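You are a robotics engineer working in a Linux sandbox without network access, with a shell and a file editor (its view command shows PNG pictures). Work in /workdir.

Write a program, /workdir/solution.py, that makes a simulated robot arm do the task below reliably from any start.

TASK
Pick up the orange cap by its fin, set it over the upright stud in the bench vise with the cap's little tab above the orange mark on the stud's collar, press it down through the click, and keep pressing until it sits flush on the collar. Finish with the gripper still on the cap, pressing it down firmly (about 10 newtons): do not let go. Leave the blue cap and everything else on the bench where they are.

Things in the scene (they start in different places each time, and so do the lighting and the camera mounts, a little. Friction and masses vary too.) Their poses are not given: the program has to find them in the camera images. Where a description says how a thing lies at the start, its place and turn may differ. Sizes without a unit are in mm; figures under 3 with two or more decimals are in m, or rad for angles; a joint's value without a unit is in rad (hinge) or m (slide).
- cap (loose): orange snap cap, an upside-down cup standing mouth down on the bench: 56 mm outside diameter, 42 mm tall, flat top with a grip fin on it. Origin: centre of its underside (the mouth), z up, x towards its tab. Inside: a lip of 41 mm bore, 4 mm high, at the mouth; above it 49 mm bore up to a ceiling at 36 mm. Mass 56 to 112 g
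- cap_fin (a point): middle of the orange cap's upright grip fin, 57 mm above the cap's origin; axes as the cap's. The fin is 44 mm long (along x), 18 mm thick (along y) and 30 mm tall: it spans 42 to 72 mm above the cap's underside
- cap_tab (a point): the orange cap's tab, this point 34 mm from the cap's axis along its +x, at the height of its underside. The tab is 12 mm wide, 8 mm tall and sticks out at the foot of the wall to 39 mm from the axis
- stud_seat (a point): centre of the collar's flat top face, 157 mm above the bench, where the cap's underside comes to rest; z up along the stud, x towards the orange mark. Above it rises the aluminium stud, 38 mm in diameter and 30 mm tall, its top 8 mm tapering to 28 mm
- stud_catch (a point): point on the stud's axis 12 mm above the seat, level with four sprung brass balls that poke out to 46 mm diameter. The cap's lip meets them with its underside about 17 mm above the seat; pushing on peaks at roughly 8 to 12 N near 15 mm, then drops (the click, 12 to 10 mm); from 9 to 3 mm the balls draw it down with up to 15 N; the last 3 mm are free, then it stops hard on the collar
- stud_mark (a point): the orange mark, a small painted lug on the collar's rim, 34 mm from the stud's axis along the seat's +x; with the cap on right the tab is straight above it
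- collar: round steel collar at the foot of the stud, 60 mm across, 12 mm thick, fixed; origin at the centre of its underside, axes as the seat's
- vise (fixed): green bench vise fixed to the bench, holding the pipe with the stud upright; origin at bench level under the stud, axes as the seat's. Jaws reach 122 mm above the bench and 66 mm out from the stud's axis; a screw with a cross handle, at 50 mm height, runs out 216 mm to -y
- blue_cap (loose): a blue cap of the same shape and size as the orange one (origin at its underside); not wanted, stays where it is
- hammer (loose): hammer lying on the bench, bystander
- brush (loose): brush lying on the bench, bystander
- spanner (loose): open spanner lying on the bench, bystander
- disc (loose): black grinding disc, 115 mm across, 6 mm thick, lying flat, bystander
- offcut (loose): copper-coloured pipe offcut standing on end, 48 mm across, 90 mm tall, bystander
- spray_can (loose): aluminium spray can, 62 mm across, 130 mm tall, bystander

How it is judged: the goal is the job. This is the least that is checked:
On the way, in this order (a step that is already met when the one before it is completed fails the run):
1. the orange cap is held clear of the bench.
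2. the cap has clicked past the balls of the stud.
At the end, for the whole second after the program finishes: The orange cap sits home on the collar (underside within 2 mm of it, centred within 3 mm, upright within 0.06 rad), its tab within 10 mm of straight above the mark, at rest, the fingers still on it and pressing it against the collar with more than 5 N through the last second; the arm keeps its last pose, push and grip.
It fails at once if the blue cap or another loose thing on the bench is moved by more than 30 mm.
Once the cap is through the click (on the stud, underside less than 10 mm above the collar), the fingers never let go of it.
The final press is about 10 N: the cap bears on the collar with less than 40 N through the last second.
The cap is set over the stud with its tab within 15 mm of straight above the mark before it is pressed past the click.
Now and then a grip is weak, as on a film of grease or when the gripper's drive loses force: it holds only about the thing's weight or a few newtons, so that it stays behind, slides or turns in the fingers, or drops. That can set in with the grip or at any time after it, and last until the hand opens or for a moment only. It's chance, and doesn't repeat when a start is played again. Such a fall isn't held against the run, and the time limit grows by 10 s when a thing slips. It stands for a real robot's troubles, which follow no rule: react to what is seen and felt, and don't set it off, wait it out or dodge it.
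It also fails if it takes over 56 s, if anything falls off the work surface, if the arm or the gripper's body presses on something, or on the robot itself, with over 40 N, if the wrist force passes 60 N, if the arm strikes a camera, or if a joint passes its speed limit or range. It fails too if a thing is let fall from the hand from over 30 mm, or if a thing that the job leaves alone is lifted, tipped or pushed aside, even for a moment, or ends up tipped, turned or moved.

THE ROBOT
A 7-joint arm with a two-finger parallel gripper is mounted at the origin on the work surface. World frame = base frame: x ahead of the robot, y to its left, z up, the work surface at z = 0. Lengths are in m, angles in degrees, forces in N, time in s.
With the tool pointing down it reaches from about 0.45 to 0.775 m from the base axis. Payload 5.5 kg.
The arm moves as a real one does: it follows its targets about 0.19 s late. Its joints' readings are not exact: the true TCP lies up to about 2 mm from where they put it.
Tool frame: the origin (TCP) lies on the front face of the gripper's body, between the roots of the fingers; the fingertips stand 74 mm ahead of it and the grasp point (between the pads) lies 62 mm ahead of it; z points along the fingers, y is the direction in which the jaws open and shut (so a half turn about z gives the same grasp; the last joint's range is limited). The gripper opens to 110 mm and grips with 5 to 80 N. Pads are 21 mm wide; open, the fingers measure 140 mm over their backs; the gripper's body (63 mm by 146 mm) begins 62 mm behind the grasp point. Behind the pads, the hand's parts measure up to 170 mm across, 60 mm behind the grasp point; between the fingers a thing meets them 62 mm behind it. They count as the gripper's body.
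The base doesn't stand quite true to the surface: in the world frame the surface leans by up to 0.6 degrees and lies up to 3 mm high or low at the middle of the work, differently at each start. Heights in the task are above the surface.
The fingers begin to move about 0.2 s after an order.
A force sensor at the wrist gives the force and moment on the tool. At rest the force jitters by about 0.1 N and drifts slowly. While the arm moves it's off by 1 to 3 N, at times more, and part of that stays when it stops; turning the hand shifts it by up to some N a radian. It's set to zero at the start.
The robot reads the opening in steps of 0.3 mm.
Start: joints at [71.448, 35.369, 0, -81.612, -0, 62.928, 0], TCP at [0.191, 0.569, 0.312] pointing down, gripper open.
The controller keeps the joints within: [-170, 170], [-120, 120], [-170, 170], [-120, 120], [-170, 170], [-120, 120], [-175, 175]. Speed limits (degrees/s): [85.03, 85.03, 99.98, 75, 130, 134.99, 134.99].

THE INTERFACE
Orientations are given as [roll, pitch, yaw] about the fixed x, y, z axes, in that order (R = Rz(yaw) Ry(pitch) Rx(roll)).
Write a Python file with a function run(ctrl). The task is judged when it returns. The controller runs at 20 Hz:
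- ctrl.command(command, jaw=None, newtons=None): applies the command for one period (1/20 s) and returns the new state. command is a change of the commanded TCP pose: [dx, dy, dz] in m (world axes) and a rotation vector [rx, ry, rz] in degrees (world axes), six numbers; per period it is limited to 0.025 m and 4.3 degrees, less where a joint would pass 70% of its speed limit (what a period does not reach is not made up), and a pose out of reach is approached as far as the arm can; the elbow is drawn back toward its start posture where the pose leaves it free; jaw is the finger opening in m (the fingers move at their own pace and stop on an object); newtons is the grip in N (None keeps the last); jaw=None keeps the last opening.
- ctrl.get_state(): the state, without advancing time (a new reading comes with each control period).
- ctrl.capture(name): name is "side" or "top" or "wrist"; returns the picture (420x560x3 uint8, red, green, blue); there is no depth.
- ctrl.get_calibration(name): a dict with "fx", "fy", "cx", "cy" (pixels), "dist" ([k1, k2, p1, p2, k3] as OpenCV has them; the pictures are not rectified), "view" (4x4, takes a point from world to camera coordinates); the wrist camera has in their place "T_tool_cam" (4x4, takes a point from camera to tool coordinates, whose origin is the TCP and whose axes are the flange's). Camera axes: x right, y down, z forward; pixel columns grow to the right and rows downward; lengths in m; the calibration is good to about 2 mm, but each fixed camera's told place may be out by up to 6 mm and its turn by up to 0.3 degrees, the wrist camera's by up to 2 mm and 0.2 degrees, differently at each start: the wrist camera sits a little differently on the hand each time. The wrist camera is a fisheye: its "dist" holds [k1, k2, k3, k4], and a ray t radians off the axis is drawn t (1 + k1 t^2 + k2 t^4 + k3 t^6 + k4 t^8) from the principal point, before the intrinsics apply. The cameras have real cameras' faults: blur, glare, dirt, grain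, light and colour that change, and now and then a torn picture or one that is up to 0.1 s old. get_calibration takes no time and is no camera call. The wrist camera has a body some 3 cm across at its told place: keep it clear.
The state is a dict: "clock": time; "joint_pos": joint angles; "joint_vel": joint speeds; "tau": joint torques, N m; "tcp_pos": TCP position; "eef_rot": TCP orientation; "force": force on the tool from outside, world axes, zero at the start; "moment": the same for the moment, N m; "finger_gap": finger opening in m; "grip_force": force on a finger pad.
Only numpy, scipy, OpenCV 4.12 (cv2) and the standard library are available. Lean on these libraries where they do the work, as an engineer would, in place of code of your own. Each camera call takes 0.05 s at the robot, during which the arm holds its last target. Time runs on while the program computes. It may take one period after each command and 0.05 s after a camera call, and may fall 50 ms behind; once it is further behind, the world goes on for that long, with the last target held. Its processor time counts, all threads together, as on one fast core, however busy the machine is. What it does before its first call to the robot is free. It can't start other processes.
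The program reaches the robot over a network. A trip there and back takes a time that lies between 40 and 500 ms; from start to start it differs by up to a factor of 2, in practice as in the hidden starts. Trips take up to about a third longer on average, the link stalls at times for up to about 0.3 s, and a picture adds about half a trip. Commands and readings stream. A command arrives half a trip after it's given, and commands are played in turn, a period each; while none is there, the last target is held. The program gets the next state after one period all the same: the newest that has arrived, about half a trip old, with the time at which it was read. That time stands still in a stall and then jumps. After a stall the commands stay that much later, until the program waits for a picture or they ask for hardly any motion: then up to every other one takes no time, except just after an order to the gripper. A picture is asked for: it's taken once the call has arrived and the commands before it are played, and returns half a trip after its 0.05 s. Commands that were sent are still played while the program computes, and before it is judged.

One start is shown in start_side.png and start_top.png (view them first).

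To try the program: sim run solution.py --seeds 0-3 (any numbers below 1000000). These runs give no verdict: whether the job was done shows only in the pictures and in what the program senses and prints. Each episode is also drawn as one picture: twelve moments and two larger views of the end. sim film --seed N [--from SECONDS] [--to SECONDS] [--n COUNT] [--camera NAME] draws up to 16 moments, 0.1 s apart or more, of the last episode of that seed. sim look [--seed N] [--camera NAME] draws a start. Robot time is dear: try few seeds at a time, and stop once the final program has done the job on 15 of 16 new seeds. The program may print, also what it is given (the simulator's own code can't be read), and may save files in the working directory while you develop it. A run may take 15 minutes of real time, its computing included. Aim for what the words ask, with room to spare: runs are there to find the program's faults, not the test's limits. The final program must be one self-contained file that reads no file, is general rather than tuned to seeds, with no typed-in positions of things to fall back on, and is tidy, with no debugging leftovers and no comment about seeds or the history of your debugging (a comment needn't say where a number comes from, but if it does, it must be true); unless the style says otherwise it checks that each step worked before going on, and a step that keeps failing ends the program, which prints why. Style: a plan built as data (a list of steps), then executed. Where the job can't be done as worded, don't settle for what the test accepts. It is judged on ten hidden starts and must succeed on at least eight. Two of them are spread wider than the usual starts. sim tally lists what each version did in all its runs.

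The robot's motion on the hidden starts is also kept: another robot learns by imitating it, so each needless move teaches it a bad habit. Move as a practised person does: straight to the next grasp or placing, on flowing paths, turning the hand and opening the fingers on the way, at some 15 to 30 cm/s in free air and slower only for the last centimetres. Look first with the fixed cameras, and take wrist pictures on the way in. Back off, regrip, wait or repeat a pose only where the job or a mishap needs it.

View /workdir/start_side.png

View /workdir/start_top.png

```bash
cd /workdir; ls -la; sim --help; sim run --help; sim look --help; sim film --help; nproc; python3 -c "import cv2,scipy,numpy;print(cv2.__version__,scipy.__version__,numpy.__version__)"; pip list 2>/dev/null
```

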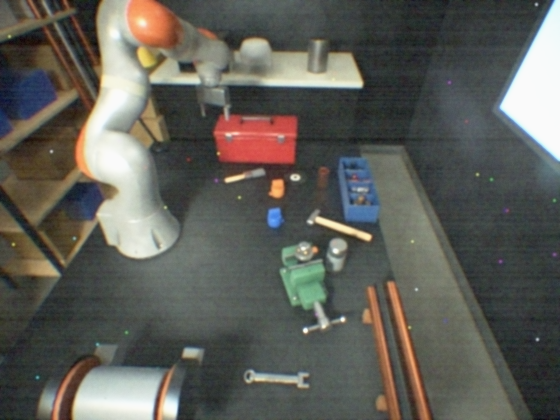

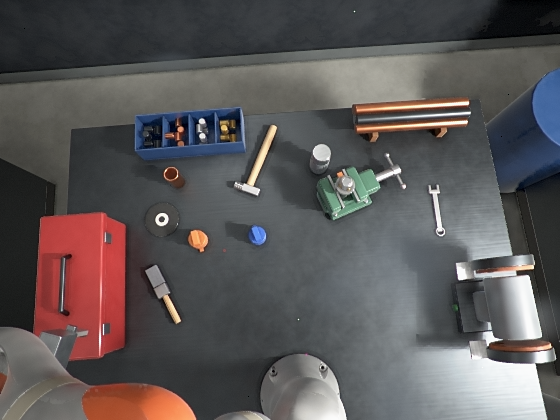

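```text
total 608
drwxr-xr-x  3 agent agent   4096 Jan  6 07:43 .
drwxr-xr-x 23 root  root    4096 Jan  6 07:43 ..
drwxr-xr-x  2 agent agent   4096 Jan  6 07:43 pics
-rw-r--r--  1 agent agent 323570 Jan  1  1970 start_side.png
-rw-r--r--  1 agent agent 285017 Jan  1  1970 start_top.png
usage: sim [-h] {run,look,film,tally} ...

positional arguments:
  {run,look,film,tally}

options:
  -h, --help            show this help message and exit
usage: sim run [-h] [--seeds SEEDS] [--film] program

positional arguments:
  program

options:
  -h, --help     show this help message and exit
  --seeds SEEDS
  --film
usage: sim look [-h] [--seed SEED] [--camera CAMERA]

options:
  -h, --help       show this help message and exit
  --seed SEED
  --camera CAMERA
usage: sim film [-h] [--seed SEED] [--from START] [--to STOP] [--n N]
                [--camera CAMERA]

options:
  -h, --help       show this help message and exit
  --seed SEED
  --from START
  --to STOP
  --n N
  --camera CAMERA
4
4.12.0 1.16.1 2.3.5
```

```bash
cd /workdir; mkdir -p d; cat > probe.py <<'E'
import numpy as np, cv2, pickle, time, os
def run(ctrl):
    out={}
    s=ctrl.get_state(); print(s)
    for n in ("top","side","wrist"):
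        out[n]=(ctrl.capture(n),ctrl.get_calibration(n)); print(n,out[n][1]); print(ctrl.get_state()['clock'])
    out['s']=s
    for i in range(5): print(ctrl.command([0]*6)['clock'])
    pickle.dump(out,open('/workdir/d/p_%d.pkl'%(time.time()*1000),'wb'))
E
sim run probe.py --seeds 0-1; ls d pics; sim look --seed 2 --camera top; sim look --seed 2 --camera wrist
```

```text
seed 0: ran (2.16 s)
  peaks (forces smoothed over 0.04 s; joint_speed as a share of its limit): {'wrist_N': 0.02, 'joint_speed': 0.0}
  printed:
    {'clock': 0.0, 'joint_pos': array([ 7.14468475e+01,  3.53681427e+01,  1.90545575e-03, -8.16117073e+01,
           -2.74639331e-07,  6.29253206e+01,  1.88459305e-03]), 'joint_vel': array([-0.16940647, -0.07807636, -0.13562462, -0.0234524 ,  0.08242832,
            0.23484144,  0.02168909]), 'tau': array([-1.33784732e-01, -6.03958965e+01, -4.95199007e-01,  2.46533786e+01,
           -6.37344434e-01,  1.40772612e-02,  5.95562456e-03]), 'tcp_pos': array([0.19086908, 0.56874781, 0.31151834]), 'eef_rot': array([ 1.79998894e+02,  9.48294585e-02, -1.08553485e+02]), 'force': array([0., 0., 0.]), 'moment': array([-0.0035365 , -0.00228754, -0.00531946]), 'grip_force': 0.0, 'finger_gap': 0.11058}
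    top {'fx': 378.0991666666667, 'fy': 377.6208333333334, 'cx': 283.57166666666666, 'cy': 209.75083333333333, 'dist': array([-0.0562 ,  0.06441,  0.0006 ,  0.00081, -0.02084]), 'view': array([[-0.02419196, -0.9996766 , -0.00783904,  0.01701266],
           [-0.97425788,  0.02533341, -0.2240085 ,  0.57865222],
           [ 0.22413464,  0.00221804, -0.97455566,  1.135341  ],
           [ 0.        ,  0.        ,  0.        ,  1.        ]])}
    0.1417
    side {'fx': 305.6666666666667, 'fy': 305.6666666666667, 'cx': 282.9066666666667, 'cy': 213.0, 'dist': array([0., 0., 0., 0., 0.]), 'view': array([[ 9.99971275e-01,  4.88530477e-03,  5.79511161e-03,
            -5.67482677e-01],
           [ 7.56482526e-03, -6.90896372e-01, -7.22914225e-01,
             8.73900334e-02],
           [ 4.72165269e-04,  7.22937299e-01, -6.90913482e-01,
             1.21759673e+00],
           [ 0.00000000e+00,  0.00000000e+00,  0.00000000e+00,
             1.00000000e+00]])}
    0.325
    wrist {'fx': 186.375, 'fy': 186.4625, 'cx': 279.5, 'cy': 209.5, 'dist': array([-0.0129, -0.0052,  0.    ,  0.    ]), 'T_tool_cam': array([[ 1.12560480e-05,  9.63261965e-01,  2.68563561e-01,
            -6.91613615e-02],
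           [-1.00000000e+00,  4.92304708e-06,  2.42544594e-05,
             1.31765302e-02],
           [ 2.20412472e-05, -2.68563561e-01,  9.63261965e-01,
            -6.44439318e-02],
           [ 0.00000000e+00,  0.00000000e+00,  0.00000000e+00,
             1.00000000e+00]])}
    0.5167
    0.5583
    0.6167
    0.6667
    0.7167
    0.7667
seed 1: ran (2.13 s)
  peaks (forces smoothed over 0.04 s; joint_speed as a share of its limit): {'wrist_N': 0.03, 'joint_speed': 0.0}
  printed:
    {'clock': 0.0, 'joint_pos': array([ 7.14480456e+01,  3.53692498e+01,  2.24155827e-04, -8.16128957e+01,
            3.37605548e-04,  6.29285189e+01, -5.03331136e-04]), 'joint_vel': array([-0.12850674, -0.02295745,  0.18428563,  0.12593187,  0.11424892,
            0.12612022,  0.08377988]), 'tau': array([-4.79614129e-01, -6.01020397e+01, -6.55155379e-01,  2.47933363e+01,
           -6.51380400e-01, -1.20354951e-02,  5.89702980e-03]), 'tcp_pos': array([0.19086394, 0.56872766, 0.31149933]), 'eef_rot': array([ 1.79999570e+02,  8.93355724e-02, -1.08551422e+02]), 'force': array([0., 0., 0.]), 'moment': array([ 0.0052493 , -0.01201015,  0.00355332]), 'grip_force': 0.0, 'finger_gap': 0.11058}
    top {'fx': 378.0991666666667, 'fy': 377.6208333333334, 'cx': 283.57166666666666, 'cy': 209.75083333333333, 'dist': array([-0.0562 ,  0.06441,  0.0006 ,  0.00081, -0.02084]), 'view': array([[-3.86639175e-02, -9.99211359e-01, -9.04219521e-03,
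             4.10112726e-02],
           [-9.73876026e-01,  3.97068476e-02, -2.23581867e-01,
             5.74731368e-01],
           [ 2.23764579e-01,  1.61426284e-04, -9.74643210e-01,
             1.15711868e+00],
           [ 0.00000000e+00,  0.00000000e+00,  0.00000000e+00,
             1.00000000e+00]])}
    0.1333
    side {'fx': 305.6666666666667, 'fy': 305.6666666666667, 'cx': 282.9066666666667, 'cy': 213.0, 'dist': array([0., 0., 0., 0., 0.]), 'view': array([[ 0.99938751, -0.01979114, -0.0288602 , -0.56204631],
           [-0.03443049, -0.70354404, -0.7098171 ,  0.11496088],
           [-0.00625633,  0.71037602, -0.70379455,  1.22041285],
           [ 0.        ,  0.        ,  0.        ,  1.        ]])}
    0.3083
    wrist {'fx': 186.375, 'fy': 186.4625, 'cx': 279.5, 'cy': 209.5, 'dist': array([-0.0129, -0.0052,  0.    ,  0.    ]), 'T_tool_cam': array([[ 1.12560480e-05,  9.63261965e-01,  2.68563561e-01,
            -6.91611636e-02],
           [-1.00000000e+00,  4.92304708e-06,  2.42544594e-05,
             1.31746023e-02],
           [ 2.20412472e-05, -2.68563561e-01,  9.63261965e-01,
            -6.44438803e-02],
           [ 0.00000000e+00,  0.00000000e+00,  0.00000000e+00,
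             1.00000000e+00]])}
    0.4917
    0.5417
    0.5917
    0.6417
    0.6917
    0.7417
seed 0 drawn, picture: /workdir/pics/film_2_0.png
seed 1 drawn, picture: /workdir/pics/film_2_1.png
2 run
d:
p_1799221472943.pkl
p_1799221473162.pkl

pics:
film_2_0.png
film_2_1.png
picture: /workdir/pics/look_1.png
picture: /workdir/pics/look_2.png
```

```bash
cd /workdir; for s in 3 4 5 6 7 8 9 10 11; do sim look --seed $s --camera top; done; python3 -c "
import cv2,numpy as np
im=[cv2.imread('pics/look_%d.png'%i) for i in [1,3,4,5,6,7,8,9,10]]
print(im[0].shape)
cv2.imwrite('m.png',np.vstack([np.hstack(im[i:i+3]) for i in (0,3,6)]))"
```

View /workdir/m.png

View /workdir/pics/look_2.png

View /workdir/pics/film_2_0.png

```text
picture: /workdir/pics/look_3.png
picture: /workdir/pics/look_4.png
picture: /workdir/pics/look_5.png
picture: /workdir/pics/look_6.png
picture: /workdir/pics/look_7.png
picture: /workdir/pics/look_8.png
picture: /workdir/pics/look_9.png
picture: /workdir/pics/look_10.png
picture: /workdir/pics/look_11.png
(420, 560, 3)
```

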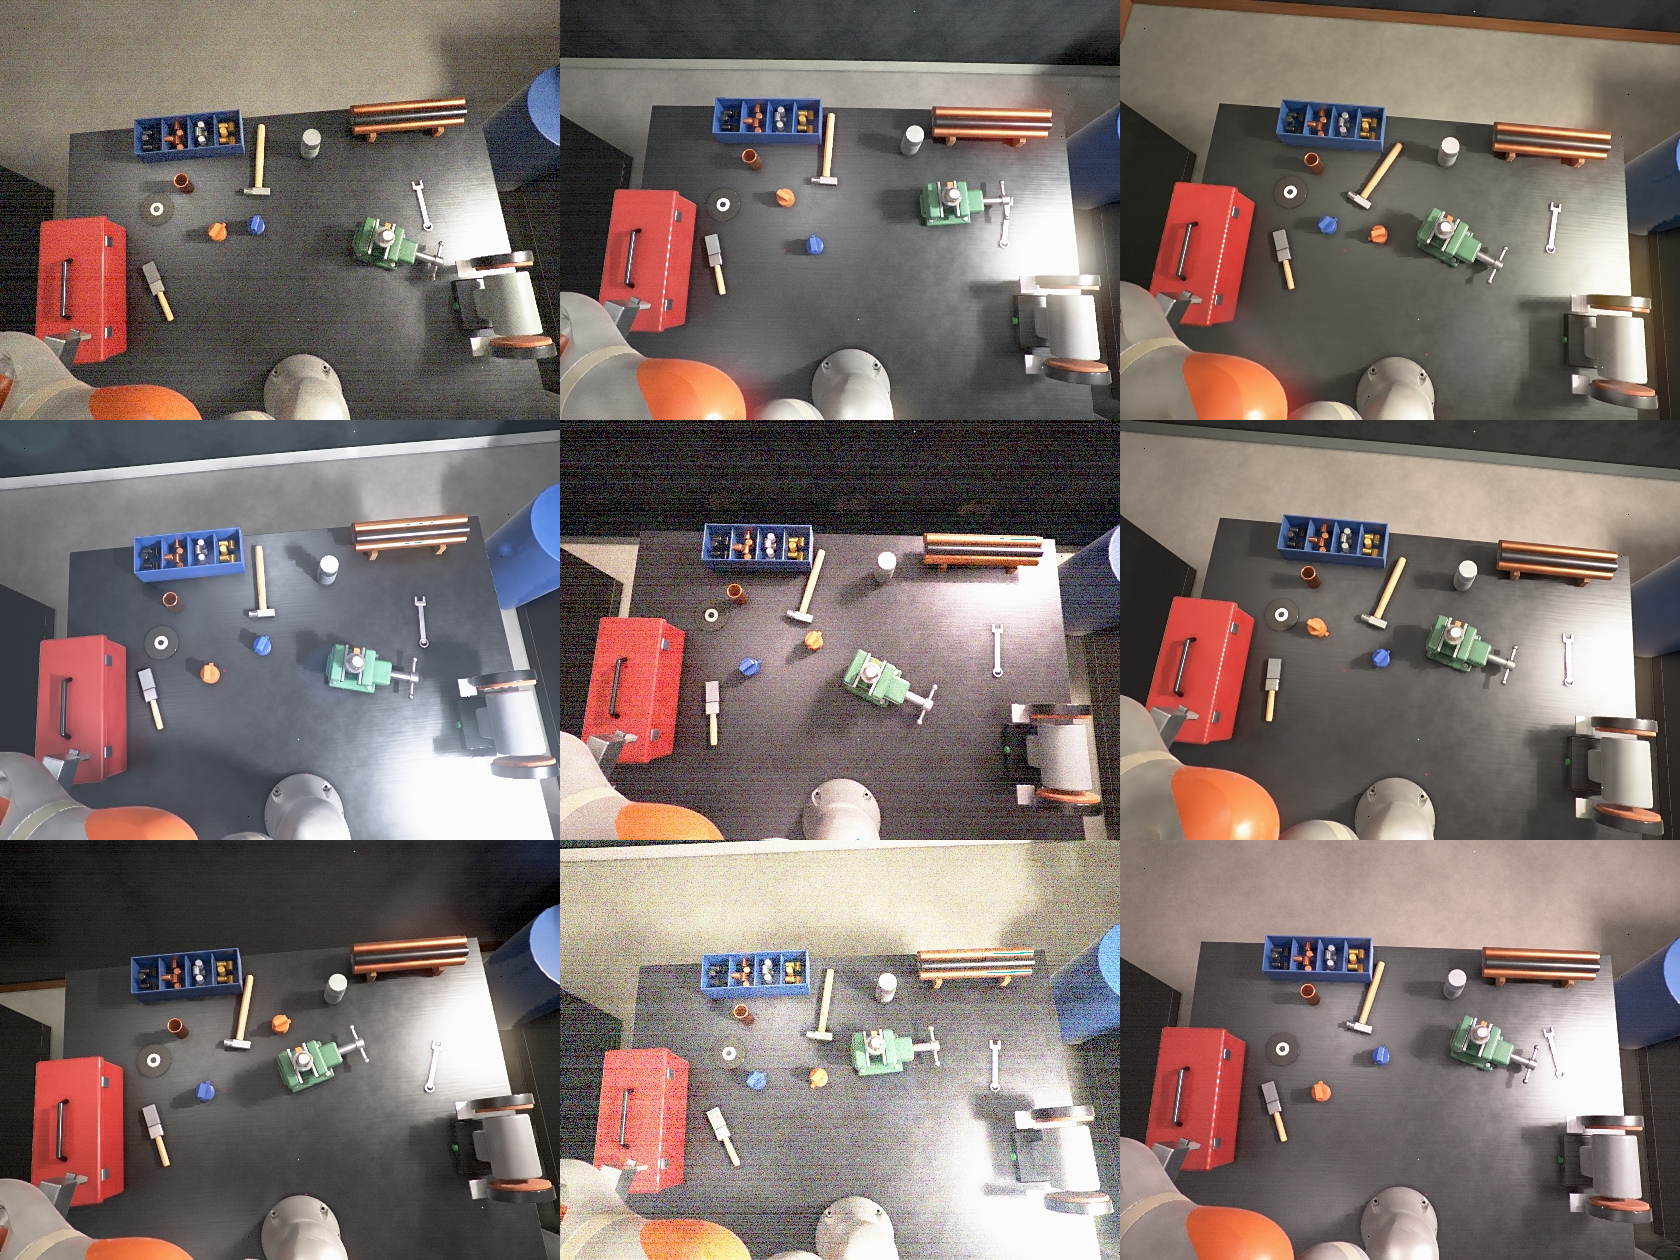

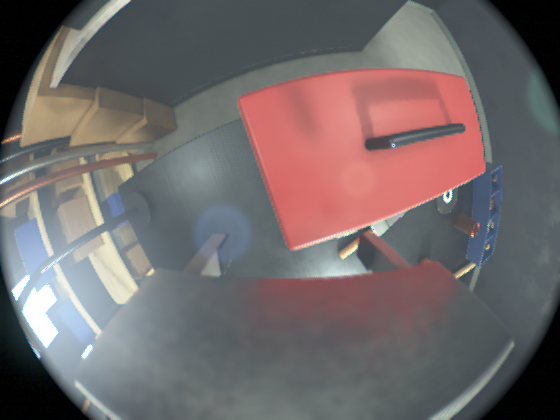

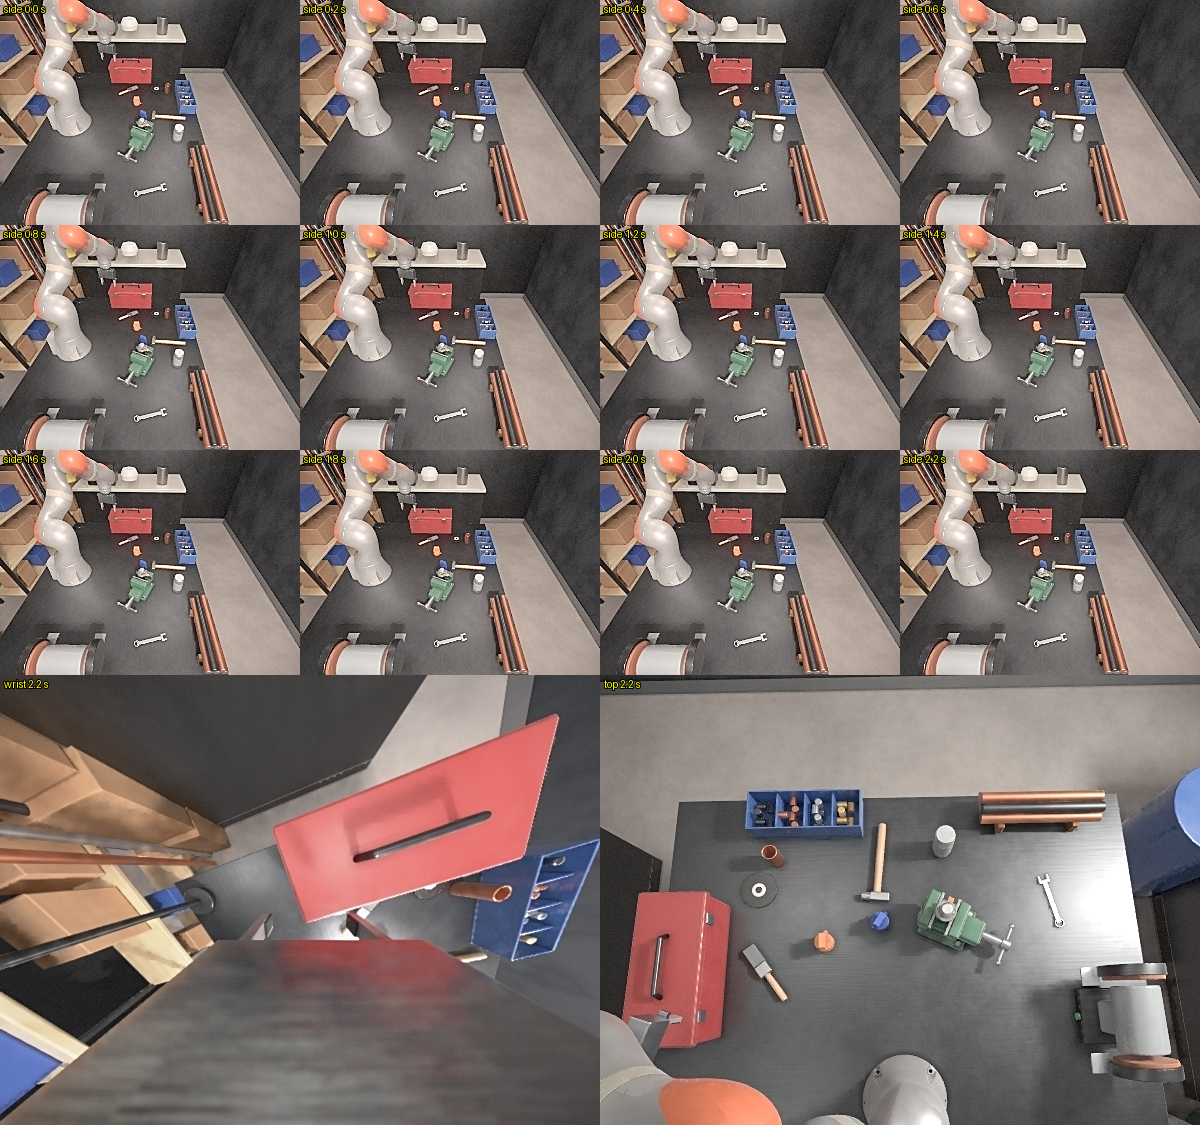

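```bash
cd /workdir; cat > z.py <<'E'
import cv2,numpy as np
ids=[1,3,4,5,6,7,8,9,10]
cap=[(218,231),(225,197),(259,234),(210,253),(253,220),(198,207),(281,184),(258,237),(201,252)]
vs=[(386,235),(394,195),(326,229),(357,242),(311,252),(333,211),(305,216),(316,202),(361,198)]
A=[];B=[]
for i,c,v in zip(ids,cap,vs):
    im=cv2.imread('pics/look_%d.png'%i)
    A.append(cv2.resize(im[c[1]-20:c[1]+20,c[0]-20:c[0]+20],(200,200),interpolation=cv2.INTER_CUBIC))
    B.append(cv2.resize(im[v[1]-45:v[1]+55,v[0]-45:v[0]+75],(600,500),interpolation=cv2.INTER_CUBIC))
cv2.imwrite('m.png',np.vstack([np.hstack(A)]+[np.hstack(B[i:i+3]) for i in (0,3,6)]))
E
python3 z.py
```

View /workdir/m.png

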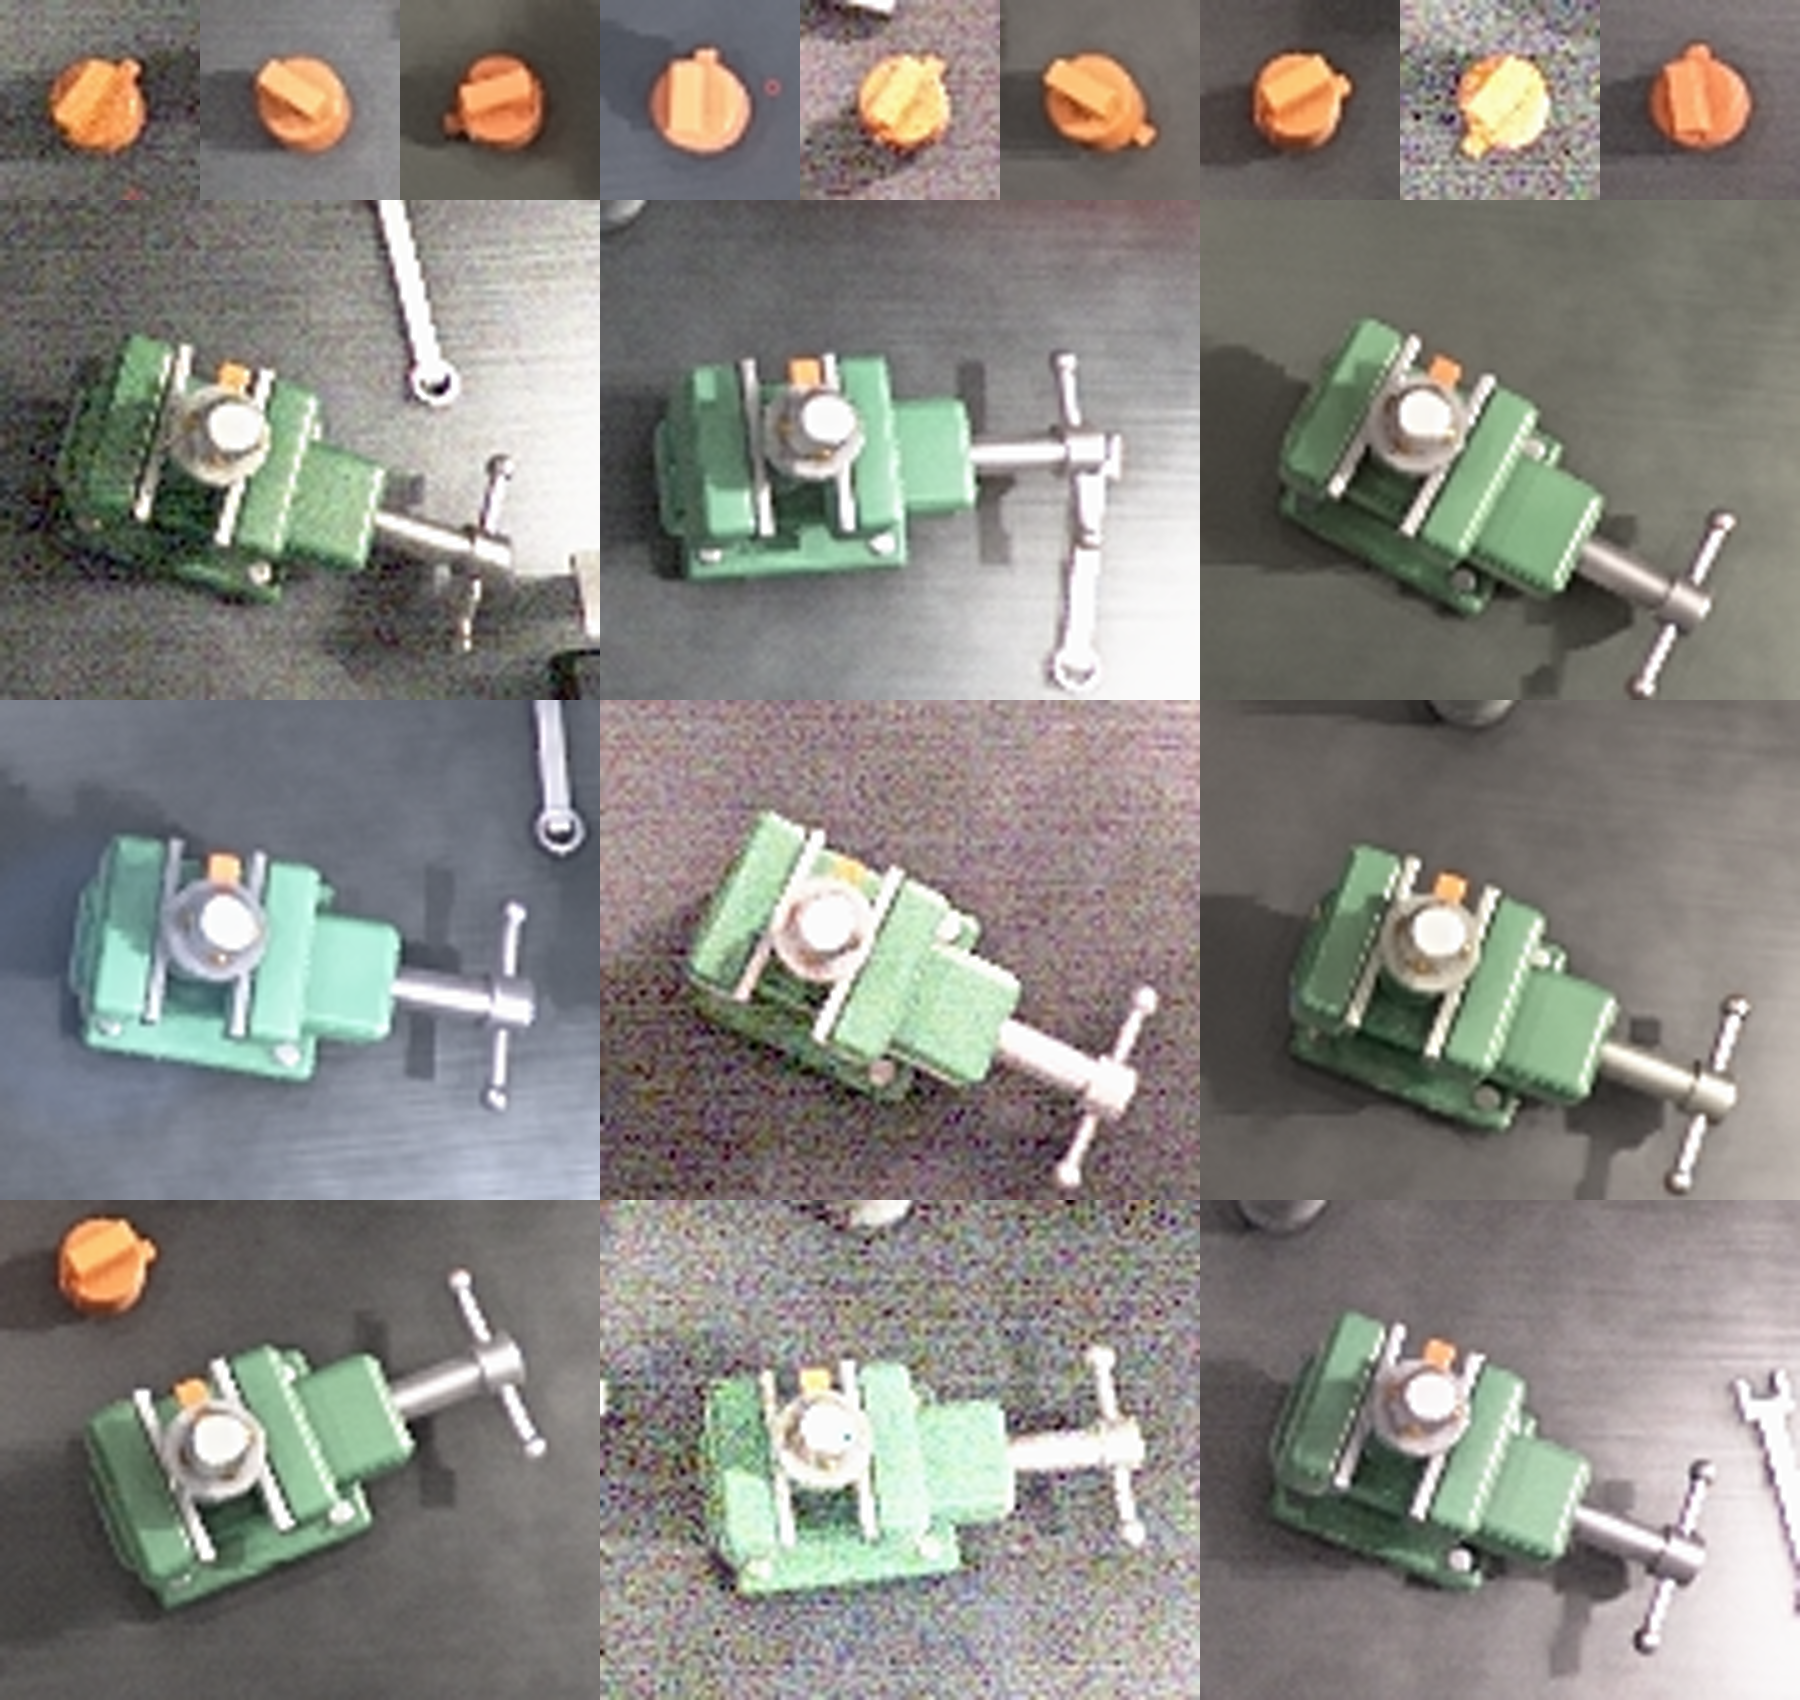

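```bash
cd /workdir; cat > explore.py <<'E'
import numpy as np, cv2, pickle, time
from scipy.spatial.transform import Rotation as Ro
def back(cal,uv,z):
    K=np.array([[cal['fx'],0,cal['cx']],[0,cal['fy'],cal['cy']],[0,0,1]])
    p=cv2.undistortPoints(np.array([[uv]],float),K,cal['dist'])[0,0]
    T=np.linalg.inv(cal['view']); d=T[:3,:3]@[p[0],p[1],1]
    return T[:3,3]+d*(z-T[2,3])/d[2]
def run(ctrl):
    L={'pics':[],'st':[],'cal':{n:ctrl.get_calibration(n) for n in ('top','side','wrist')}}
    def cap(n):
        a=ctrl.get_state(); im=ctrl.capture(n); b=ctrl.get_state(); L['pics'].append((n,im,a,b,len(L['st']))); return im
    im=cap('top'); cap('side'); cal=L['cal']['top']
    f=cv2.GaussianBlur(im.astype(np.float32),(0,0),4)
    o=np.minimum(f[...,0]-f[...,2],3*(f[...,1]-f[...,2])); m=np.zeros(o.shape); m[165:290,170:330]=1
    v,u=np.unravel_index(np.argmax(o*m),o.shape); c=back(cal,(u,v),.04)
    g=f[...,1]-(f[...,0]+f[...,2])/2; g=(g>g.max()*.5); v,u=np.nonzero(g); s=back(cal,(u.mean()-6,v.mean()),.08)
    print(c,s)
    st=ctrl.get_state(); P=[st['tcp_pos'].copy(),st['eef_rot'][2]%360]
    def go(p,yaw,T,jaw=None,shots=()):
        p0,y0=P; n=int(T*20); pr=0
        for i in range(1,n+1):
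            t=i/n; k=t*t*(3-2*t); d=k-pr; pr=k
            s=ctrl.command(list((p-p0)*d)+[0,0,(yaw-y0)*d],jaw=jaw); L['st'].append((s,p0+(p-p0)*k,y0+(yaw-y0)*k))
            if i in shots: cap('wrist')
        P[:]=[np.array(p),yaw]
    go(np.array([c[0],c[1],.26]),180,2.2,.045,(36,44))
    go(P[0],180,.6); cap('wrist')
    go(np.array([c[0],c[1],.19]),180,.6,None,(6,12)); go(P[0],180,.6); cap('wrist')
    go(np.array([c[0],c[1],.34]),180,1)
    go(np.array([s[0],s[1]+.08,.34]),180,1.6,.018,(20,32)); go(P[0],180,.6); cap('wrist')
    go(np.array([s[0],s[1],.33]),180,.6); go(P[0],180,.6); cap('wrist')
    pickle.dump(L,open('/workdir/d/e_%.3f_%.3f.pkl'%(c[0],c[1]),'wb'))
E
sim run explore.py --seeds 5-6;sim run explore.py --seeds 10; cat > z.py <<'E'
import pickle,glob,cv2,numpy as np
np.set_printoptions(precision=4,suppress=True,linewidth=150)
R=[]
for f in sorted(glob.glob('d/e_*')):
    L=pickle.load(open(f,'rb')); w=[p for p in L['pics'] if p[0]=='wrist']
    R.append(np.hstack([cv2.resize(w[i][1][100:300,160:400,::-1],None,fx=2,fy=2,interpolation=cv2.INTER_CUBIC) for i in (0,2,5)]+[cv2.resize(w[i][1][100:300,160:400,::-1],None,fx=2,fy=2,interpolation=cv2.INTER_CUBIC) for i in (8,)]))
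    for p in L['pics']: print(p[0],p[2]['clock'],p[3]['clock'],p[4], L['st'][min(p[4],len(L['st'])-1)][0]['clock'])
cv2.imwrite('m.png',np.vstack(R))
for s,p,y in L['st'][:90]: print(s['clock'],(s['tcp_pos']-p)*1000,p,round(y,2),s['eef_rot']%360,s['force'].round(1),s['finger_gap'])
E
python3 z.py
```

View /workdir/m.png

```text
seed 5: ran (12.32 s)
  peaks (forces smoothed over 0.04 s; joint_speed as a share of its limit): {'wrist_N': 3.77, 'joint_speed': 0.38}
  printed:
    [0.45742339 0.25355715 0.04      ] [ 0.40641438 -0.20060002  0.08      ]
seed 6: ran (12.14 s)
  peaks (forces smoothed over 0.04 s; joint_speed as a share of its limit): {'wrist_N': 3.26, 'joint_speed': 0.42}
  printed:
    [0.54442182 0.10001096 0.04      ] [ 0.3856111  -0.05391088  0.08      ]
seed 5 drawn, picture: /workdir/pics/film_4_5.png
seed 6 drawn, picture: /workdir/pics/film_4_6.png
2 run
seed 10: ran (11.52 s)
  peaks (forces smoothed over 0.04 s; joint_speed as a share of its limit): {'wrist_N': 4.67, 'joint_speed': 0.53}
  printed:
    [0.41440509 0.26324397 0.04      ] [ 0.57323652 -0.26126832  0.08      ]
seed 10 drawn, picture: /workdir/pics/film_5_10.png
1 run
top 0.0 0.1167 0 0.3083
side 0.1167 0.2583 0 0.3083
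wrist 2.05 2.3167 36 2.3667
wrist 2.7167 2.8667 44 2.9167
wrist 3.4583 3.6 56 3.65
wrist 3.9083 4.0417 62 4.1
wrist 4.35 4.4917 68 4.5417
wrist 5.0917 5.225 80 5.275
wrist 7.2333 7.375 120 7.425
wrist 7.9667 8.1167 132 8.1667
wrist 8.7167 8.8583 144 8.9
wrist 10.0583 10.2 168 10.0583
top 0.0 0.1583 0 0.425
side 0.1583 0.375 0 0.425
wrist 2.175 2.3917 36 2.4417
wrist 2.7917 3.0083 44 3.0583
wrist 3.6083 3.8333 56 3.8833
wrist 4.1333 4.3417 62 4.4
wrist 4.65 4.8667 68 4.9167
wrist 5.4667 5.7 80 5.75
wrist 7.6917 7.925 120 7.975
wrist 8.5167 8.7333 132 8.7917
wrist 9.3333 9.55 144 9.5917
wrist 10.75 10.975 168 10.75
top 0.0 0.15 0 0.4
side 0.15 0.35 0 0.4
wrist 2.15 2.35 36 2.4
wrist 2.75 2.95 44 3.0083
wrist 3.5583 3.7333 56 3.8167
wrist 4.0667 4.2667 62 4.3167
wrist 4.5667 4.7667 68 4.8167
wrist 5.3667 5.5667 80 5.6083
wrist 7.5667 7.7667 120 7.8167
wrist 8.3667 8.575 132 8.625
wrist 9.175 9.3833 144 9.4333
wrist 10.5833 10.7917 168 10.5833
0.4 [-0.5577  0.6956  0.093 ] [0.1914 0.568  0.3114] 251.34 [180.0008   0.0906 251.4479] [0.1 0.  0. ] 0.11058
0.45 [-2.1494  2.8256  0.329 ] [0.193  0.5659 0.3112] 251.02 [179.9991   0.0955 251.449 ] [-0.1 -0.1  0.1] 0.11058
0.5 [-4.7283  6.2283  0.6801] [0.1956 0.5625 0.3108] 250.49 [179.9996   0.0903 251.4461] [0.  0.  0.2] 0.11058
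0.55 [-8.1828 10.8163  1.2054] [0.1991 0.5578 0.3103] 249.78 [179.9988   0.0922 251.4322] [-0.1  0.3 -0.1] 0.11058
0.6 [-12.3482  16.2947   1.7937] [0.2036 0.552  0.3097] 248.89 [179.9927   0.0932 251.3705] [-0.2  0.8  0.5] 0.11058
0.65 [-16.8461  22.2652   2.4617] [0.2088 0.545  0.3089] 247.82 [179.9968   0.0976 251.2165] [-0.7  0.9  0. ] 0.11058
0.7 [-21.5056  28.414    3.1157] [0.2149 0.5369 0.308 ] 246.6 [179.9933   0.0975 250.9267] [-0.5  0.8  0.6] 0.10146
0.75 [-26.2307  34.736    3.8099] [0.2217 0.5279 0.307 ] 245.22 [179.9982   0.0972 250.5144] [-1.9  0.6  2.2] 0.084645
0.8 [-30.9224  40.9953   4.4635] [0.2292 0.5179 0.3059] 243.7 [179.9942   0.0924 249.949 ] [-2.1  0.7  1.1] 0.06498
0.85 [-35.401   47.0238   5.1332] [0.2374 0.5071 0.3047] 242.05 [179.9957   0.0941 249.2143] [-1.   1.3  0.7] 0.05187
0.9 [-39.6169  52.7427   5.764 ] [0.2461 0.4955 0.3035] 240.28 [179.9957   0.0953 248.3107] [-0.1  1.  -0.1] 0.04731
0.95 [-43.5427  58.1046   6.3592] [0.2554 0.4832 0.3021] 238.4 [179.9992   0.0932 247.2466] [-1.3  3.3 -1.1] 0.045884999999999995
0.9917 [-48.2536  64.5313   7.0766] [0.2652 0.4702 0.3007] 236.42 [179.9997   0.097  246.2368] [-1.1  1.7  0.7] 0.045315
1.05 [-50.485   67.7425   7.4268] [0.2755 0.4566 0.2992] 234.35 [180.0034   0.0946 244.6474] [-0.3  0.9 -0.3] 0.04503
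1.1 [-53.4929  71.9772   7.8824] [0.2861 0.4425 0.2976] 232.2 [180.0073   0.0927 243.1355] [-0.9  0.6 -0.5] 0.04503
1.15 [-56.2316  75.8505   8.3104] [0.2971 0.4279 0.296 ] 229.97 [180.0086   0.0934 241.4946] [3.2 1.1 1.4] 0.04503
1.2 [-58.6804  79.3153   8.6731] [0.3084 0.4129 0.2944] 227.69 [180.01     0.0897 239.7348] [0.8 1.4 1.9] 0.04503
1.25 [-60.8198  82.3997   9.0304] [0.32   0.3976 0.2927] 225.36 [180.0136   0.09   237.8659] [ 3.  -0.9  1.2] 0.04503
1.3 [-62.6714  85.0837   9.2984] [0.3317 0.382  0.291 ] 222.98 [180.017    0.0867 235.9   ] [ 1.8  0.8 -0.3] 0.04503
1.35 [-64.2441  87.4227   9.56  ] [0.3436 0.3662 0.2893] 220.58 [180.0157   0.09   233.8393] [ 1.9  0.7 -0.1] 0.04503
1.4 [-65.5333  89.3314   9.7605] [0.3556 0.3503 0.2875] 218.16 [180.0163   0.0888 231.6994] [-0.8  0.4 -0.4] 0.04503
1.45 [-66.5442  90.8596   9.9068] [0.3677 0.3344 0.2858] 215.72 [180.0156   0.0861 229.4934] [2.4 1.4 0.4] 0.04503
1.5 [-67.2917  92.0246  10.0147] [0.3797 0.3184 0.284 ] 213.29 [180.0143   0.0859 227.2342] [-3.1 -1.6  0.1] 0.04503
1.55 [-67.7513  92.7715  10.0924] [0.3917 0.3025 0.2822] 210.86 [180.012    0.0853 224.9088] [ 2.6 -1.4  3.8] 0.04503
1.6 [-67.9435  93.1429  10.1156] [0.4036 0.2867 0.2805] 208.46 [180.0102   0.0844 222.5523] [-2.6 -1.9  2. ] 0.04503
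1.65 [-67.8568  93.1461  10.1225] [0.4153 0.2712 0.2788] 206.09 [180.007    0.0861 220.1691] [-2.1  0.   0.9] 0.04503
1.7 [-67.5014  92.7333  10.0616] [0.4269 0.2559 0.2771] 203.75 [180.0058   0.085  217.7646] [-1.9  0.4  0. ] 0.04503
1.75 [-66.8786  91.9535   9.9607] [0.4382 0.2409 0.2755] 201.47 [180.0011   0.0829 215.3521] [-0.5 -0.3 -1.5] 0.04503
1.8 [-65.994   90.7975   9.8134] [0.4492 0.2263 0.2739] 199.25 [179.9966   0.0829 212.9407] [ 0.7  1.2 -0.2] 0.04503
1.85 [-64.8021  89.272    9.6943] [0.4598 0.2122 0.2723] 197.1 [179.9933   0.0876 210.545 ] [-0.8 -0.7  1.2] 0.04503
1.9 [-63.3688  87.2792   9.4305] [0.4701 0.1986 0.2708] 195.02 [179.9906   0.0803 208.1601] [-1.1  0.1 -0.4] 0.04503
1.9417 [-63.5498  87.4469   9.4596] [0.4799 0.1856 0.2694] 193.04 [179.9888   0.0791 206.2019] [-0.   0.5 -2.1] 0.04503
2.0 [-59.6272  82.1568   8.8985] [0.4892 0.1733 0.268 ] 191.16 [179.9891   0.0798 203.5065] [ 1.4 -0.7 -0.7] 0.04503
2.05 [-57.3488  79.0067   8.4925] [0.4979 0.1616 0.2668] 189.39 [179.9909   0.0721 201.2571] [-1.2  0.3 -0.8] 0.04503
2.1 [-54.7644  75.4876   8.1588] [0.5061 0.1508 0.2656] 187.74 [179.9887   0.0757 199.0675] [-0.6  0.3 -0.2] 0.04503
2.15 [-51.8772  71.5371   7.778 ] [0.5136 0.1409 0.2645] 186.23 [179.9881   0.0819 196.9476] [ 0.6  0.1 -0.2] 0.04503
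2.4 [-16.5677  23.2513   2.6344] [0.5204 0.1318 0.2635] 184.85 [180.0109   0.1071 188.3106] [ 2.2 -2.1 -2.4] 0.04503
2.45 [-18.9334  25.9166   2.8826] [0.5265 0.1238 0.2626] 183.62 [180.013    0.0986 187.5234] [ 0.6 -2.4  0. ] 0.04503
2.5 [-21.8667  29.4371   3.2291] [0.5318 0.1168 0.2618] 182.56 [180.0098   0.0927 187.0153] [ 1.1 -2.3  0.7] 0.04503
2.55 [-24.109   32.3399   3.5337] [0.5362 0.1109 0.2612] 181.66 [179.9989   0.0857 186.5638] [-0.5  0.2  1.2] 0.04503
2.6 [-24.6178  33.0072   3.6122] [0.5397 0.1063 0.2607] 180.95 [179.9948   0.0835 185.9524] [-0.7  0.3  1.2] 0.04503
2.65 [-23.2867  31.3188   3.4399] [0.5423 0.1028 0.2603] 180.43 [179.9934   0.0879 185.1666] [-0.6 -0.5  1.8] 0.04503
2.7 [-20.4862  27.6564   3.0641] [0.5439 0.1007 0.2601] 180.11 [179.9953   0.0906 184.2875] [-0.   0.8 -0.1] 0.04503
2.75 [-16.5706  22.4438   2.5112] [0.5444 0.1    0.26  ] 180.0 [179.9999   0.0958 183.3882] [ 0.1 -1.4 -0.9] 0.04503
3.0083 [-2.1985  2.9162  0.3205] [0.5444 0.1    0.26  ] 180.0 [180.0084   0.0922 180.451 ] [ 0.2 -1.  -0.2] 0.04503
3.0583 [-1.3482  1.7758  0.1953] [0.5444 0.1    0.26  ] 180.0 [180.0064   0.0933 180.2767] [ 0.7 -0.5  0.3] 0.04503
3.1083 [-0.8378  1.0717  0.1243] [0.5444 0.1    0.26  ] 180.0 [180.0023   0.0923 180.1681] [ 0.4 -0.7  0.2] 0.04503
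3.1583 [-0.5213  0.6464  0.0672] [0.5444 0.1    0.26  ] 180.0 [180.0022   0.091  180.1039] [ 0.2 -0.1  0.3] 0.04503
3.2083 [-0.325   0.3937  0.0453] [0.5444 0.1    0.26  ] 180.0 [180.0011   0.0919 180.0643] [ 0.5 -0.5  0.6] 0.04503
3.2583 [-0.1884  0.2441  0.0458] [0.5444 0.1    0.26  ] 180.0 [180.0014   0.0968 180.0417] [ 0.4 -0.5  0.1] 0.04503
3.3083 [-0.132   0.1365  0.0168] [0.5444 0.1    0.26  ] 180.0 [180.0019   0.0905 180.0262] [ 0.5 -0.5 -0. ] 0.04503
3.3583 [-0.1001  0.0842  0.0077] [0.5444 0.1    0.26  ] 180.0 [180.0006   0.0895 180.0159] [ 0.4 -0.8  0.2] 0.04503
3.4083 [-0.0678  0.0566 -0.011 ] [0.5444 0.1    0.26  ] 180.0 [180.0005   0.0885 180.0122] [ 0.2 -0.4 -0. ] 0.04503
3.4583 [-0.0733  0.0127 -0.0292] [0.5444 0.1    0.26  ] 180.0 [180.0019   0.0852 180.0079] [ 0.5 -0.7 -0. ] 0.04503
3.5083 [-0.0469 -0.0008 -0.0033] [0.5444 0.1    0.26  ] 180.0 [180.001    0.0891 180.0049] [ 0.4 -0.6  0. ] 0.04503
3.5583 [-0.0436  0.0147  0.0074] [0.5444 0.1    0.26  ] 180.0 [180.0004   0.0898 180.0062] [ 0.4 -0.7 -0.3] 0.04503
3.8167 [-0.0463 -0.0119  1.3905] [0.5444 0.1    0.2586] 180.0 [179.9988   0.0879 180.0026] [ 0.3 -0.7  0. ] 0.04503
3.8667 [-0.0362 -0.0141  5.1959] [0.5444 0.1    0.2548] 180.0 [179.9981   0.0893 180.0031] [ 0.3 -0.7 -0.3] 0.04503
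3.9167 [-0.0247 -0.0154 10.9634] [0.5444 0.1    0.2491] 180.0 [180.0008   0.0921 180.0036] [ 0.4 -0.7  0. ] 0.04503
3.9667 [-0.0227 -0.0006 18.0318] [0.5444 0.1    0.2419] 180.0 [179.9987   0.0919 180.0037] [ 0.4 -0.3  0.3] 0.04503
4.0167 [ 0.0232 -0.0145 25.6222] [0.5444 0.1    0.2337] 180.0 [179.9991   0.0993 180.0019] [ 0.3 -0.9  0.7] 0.04503
4.0667 [ 0.0582  0.0202 32.6958] [0.5444 0.1    0.225 ] 180.0 [179.9964   0.1102 180.0052] [-0.3 -0.8  1.4] 0.04503
4.3167 [ 0.0168 -0.015  17.3905] [0.5444 0.1    0.2163] 180.0 [180.0083   0.0765 180.0047] [-0.  -0.2 -1.1] 0.04503
4.3667 [-0.0377 -0.0205 22.29  ] [0.5444 0.1    0.2081] 180.0 [180.0091   0.0685 180.0038] [ 0.7  0.6 -1.1] 0.04503
4.4167 [-0.0464 -0.032  27.389 ] [0.5444 0.1    0.2009] 180.0 [180.0068   0.07   180.0016] [-0.6 -0.1 -0.2] 0.04503
4.4667 [ 0.046   0.0115 30.9221] [0.5444 0.1    0.1952] 180.0 [180.0012   0.0932 180.0053] [ 0.1 -0.7  1.5] 0.04503
4.5167 [ 0.1553  0.0346 30.9983] [0.5444 0.1    0.1914] 180.0 [179.9977   0.1137 180.0061] [-0.5 -1.4  1.8] 0.04503
4.5667 [ 0.1759  0.048  27.2362] [0.5444 0.1    0.19  ] 180.0 [180.0003   0.1158 180.0079] [ 0.4 -1.   1.5] 0.04503
4.8167 [-0.0472 -0.014   4.2531] [0.5444 0.1    0.19  ] 180.0 [180.0088   0.071  180.0037] [ 0.6 -0.2 -0.5] 0.04503
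4.8667 [-0.0529 -0.0322  2.6074] [0.5444 0.1    0.19  ] 180.0 [180.0083   0.0736 180.0052] [ 0.6 -0.5 -0.5] 0.04503
4.9167 [-0.053  -0.0136  1.5884] [0.5444 0.1    0.19  ] 180.0 [180.0038   0.0771 180.003 ] [ 0.4 -0.4 -0.4] 0.04503
4.9667 [-0.0397 -0.0209  0.9667] [0.5444 0.1    0.19  ] 180.0 [180.0036   0.0818 180.0027] [ 0.2 -0.6 -0. ] 0.04503
5.0167 [-0.0439 -0.0261  0.5818] [0.5444 0.1    0.19  ] 180.0 [180.0029   0.0828 180.0031] [-0.1 -0.4  0.3] 0.04503
5.0667 [-0.0433 -0.0488  0.3517] [0.5444 0.1    0.19  ] 180.0 [180.0027   0.0851 179.9977] [ 0.  -0.7  0.2] 0.04503
5.1167 [-0.0318  0.0046  0.2084] [0.5444 0.1    0.19  ] 180.0 [180.001    0.0885 180.0022] [ 0.1 -0.6  0.1] 0.04503
5.1667 [-0.0284 -0.0021  0.1292] [0.5444 0.1    0.19  ] 180.0 [180.0002   0.0887 180.0038] [ 0.  -0.6 -0. ] 0.04503
5.2167 [-0.0288 -0.0298  0.0757] [0.5444 0.1    0.19  ] 180.0 [180.0015   0.0888 180.0004] [-0.1 -0.6  0. ] 0.04503
5.2667 [-0.0291  0.0093  0.0463] [0.5444 0.1    0.19  ] 180.0 [179.998    0.0896 180.0034] [-0.2 -0.9  0. ] 0.04503
5.3167 [-0.023  -0.0221  0.0303] [0.5444 0.1    0.19  ] 180.0 [180.0003   0.09   180.0004] [ 0.1 -0.7  0.1] 0.04503
5.3667 [-0.0287 -0.0098  0.0444] [0.5444 0.1    0.19  ] 180.0 [179.9997   0.0912 180.0033] [-0.  -0.7  0.3] 0.04503
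5.6083 [-0.0417 -0.0111 -1.0836] [0.5444 0.1    0.1911] 180.0 [179.9991   0.0884 180.0023] [-0.3 -0.6  0.3] 0.04503
5.6667 [-0.0133 -0.0145 -4.1933] [0.5444 0.1    0.1942] 180.0 [179.9983   0.0913 180.0007] [-0.2 -0.7  0.2] 0.04503
5.7167 [-0.0194 -0.0252 -9.0981] [0.5444 0.1    0.1991] 180.0 [180.       0.0918 180.0017] [-0.  -0.7  0.2] 0.04503
5.7667 [ -0.0449  -0.0131 -15.4799] [0.5444 0.1    0.2056] 180.0 [180.       0.0851 180.003 ] [-0.4 -0.6  0.1] 0.04503
5.8167 [ -0.0756  -0.0126 -22.7219] [0.5444 0.1    0.2134] 180.0 [180.0027   0.0804 180.0045] [-0.5 -0.7 -0.5] 0.04503
5.8667 [ -0.0822  -0.0268 -30.1761] [0.5444 0.1    0.2224] 180.0 [180.0024   0.0756 180.0024] [ 0.2 -0.2 -1.4] 0.04503
5.9167 [ -0.087    0.0087 -37.3177] [0.5444 0.1    0.2323] 180.0 [180.0018   0.0717 180.0066] [ 0.  -0.6 -0.8] 0.04503
5.9667 [ -0.0849   0.0402 -44.021 ] [0.5444 0.1    0.2428] 180.0 [179.9985   0.0681 180.005 ] [ 0.3  0.2 -0.8] 0.04503
6.0083 [ -0.0582  -0.0047 -50.8719] [0.5444 0.1    0.2538] 180.0 [179.9988   0.0647 179.9996] [-0.2 -0.3 -1.2] 0.04503
6.0667 [ -0.0084   0.0152 -54.7596] [0.5444 0.1    0.265 ] 180.0 [179.9962   0.0648 180.0031] [-0.6 -0.6 -0.3] 0.04503
```

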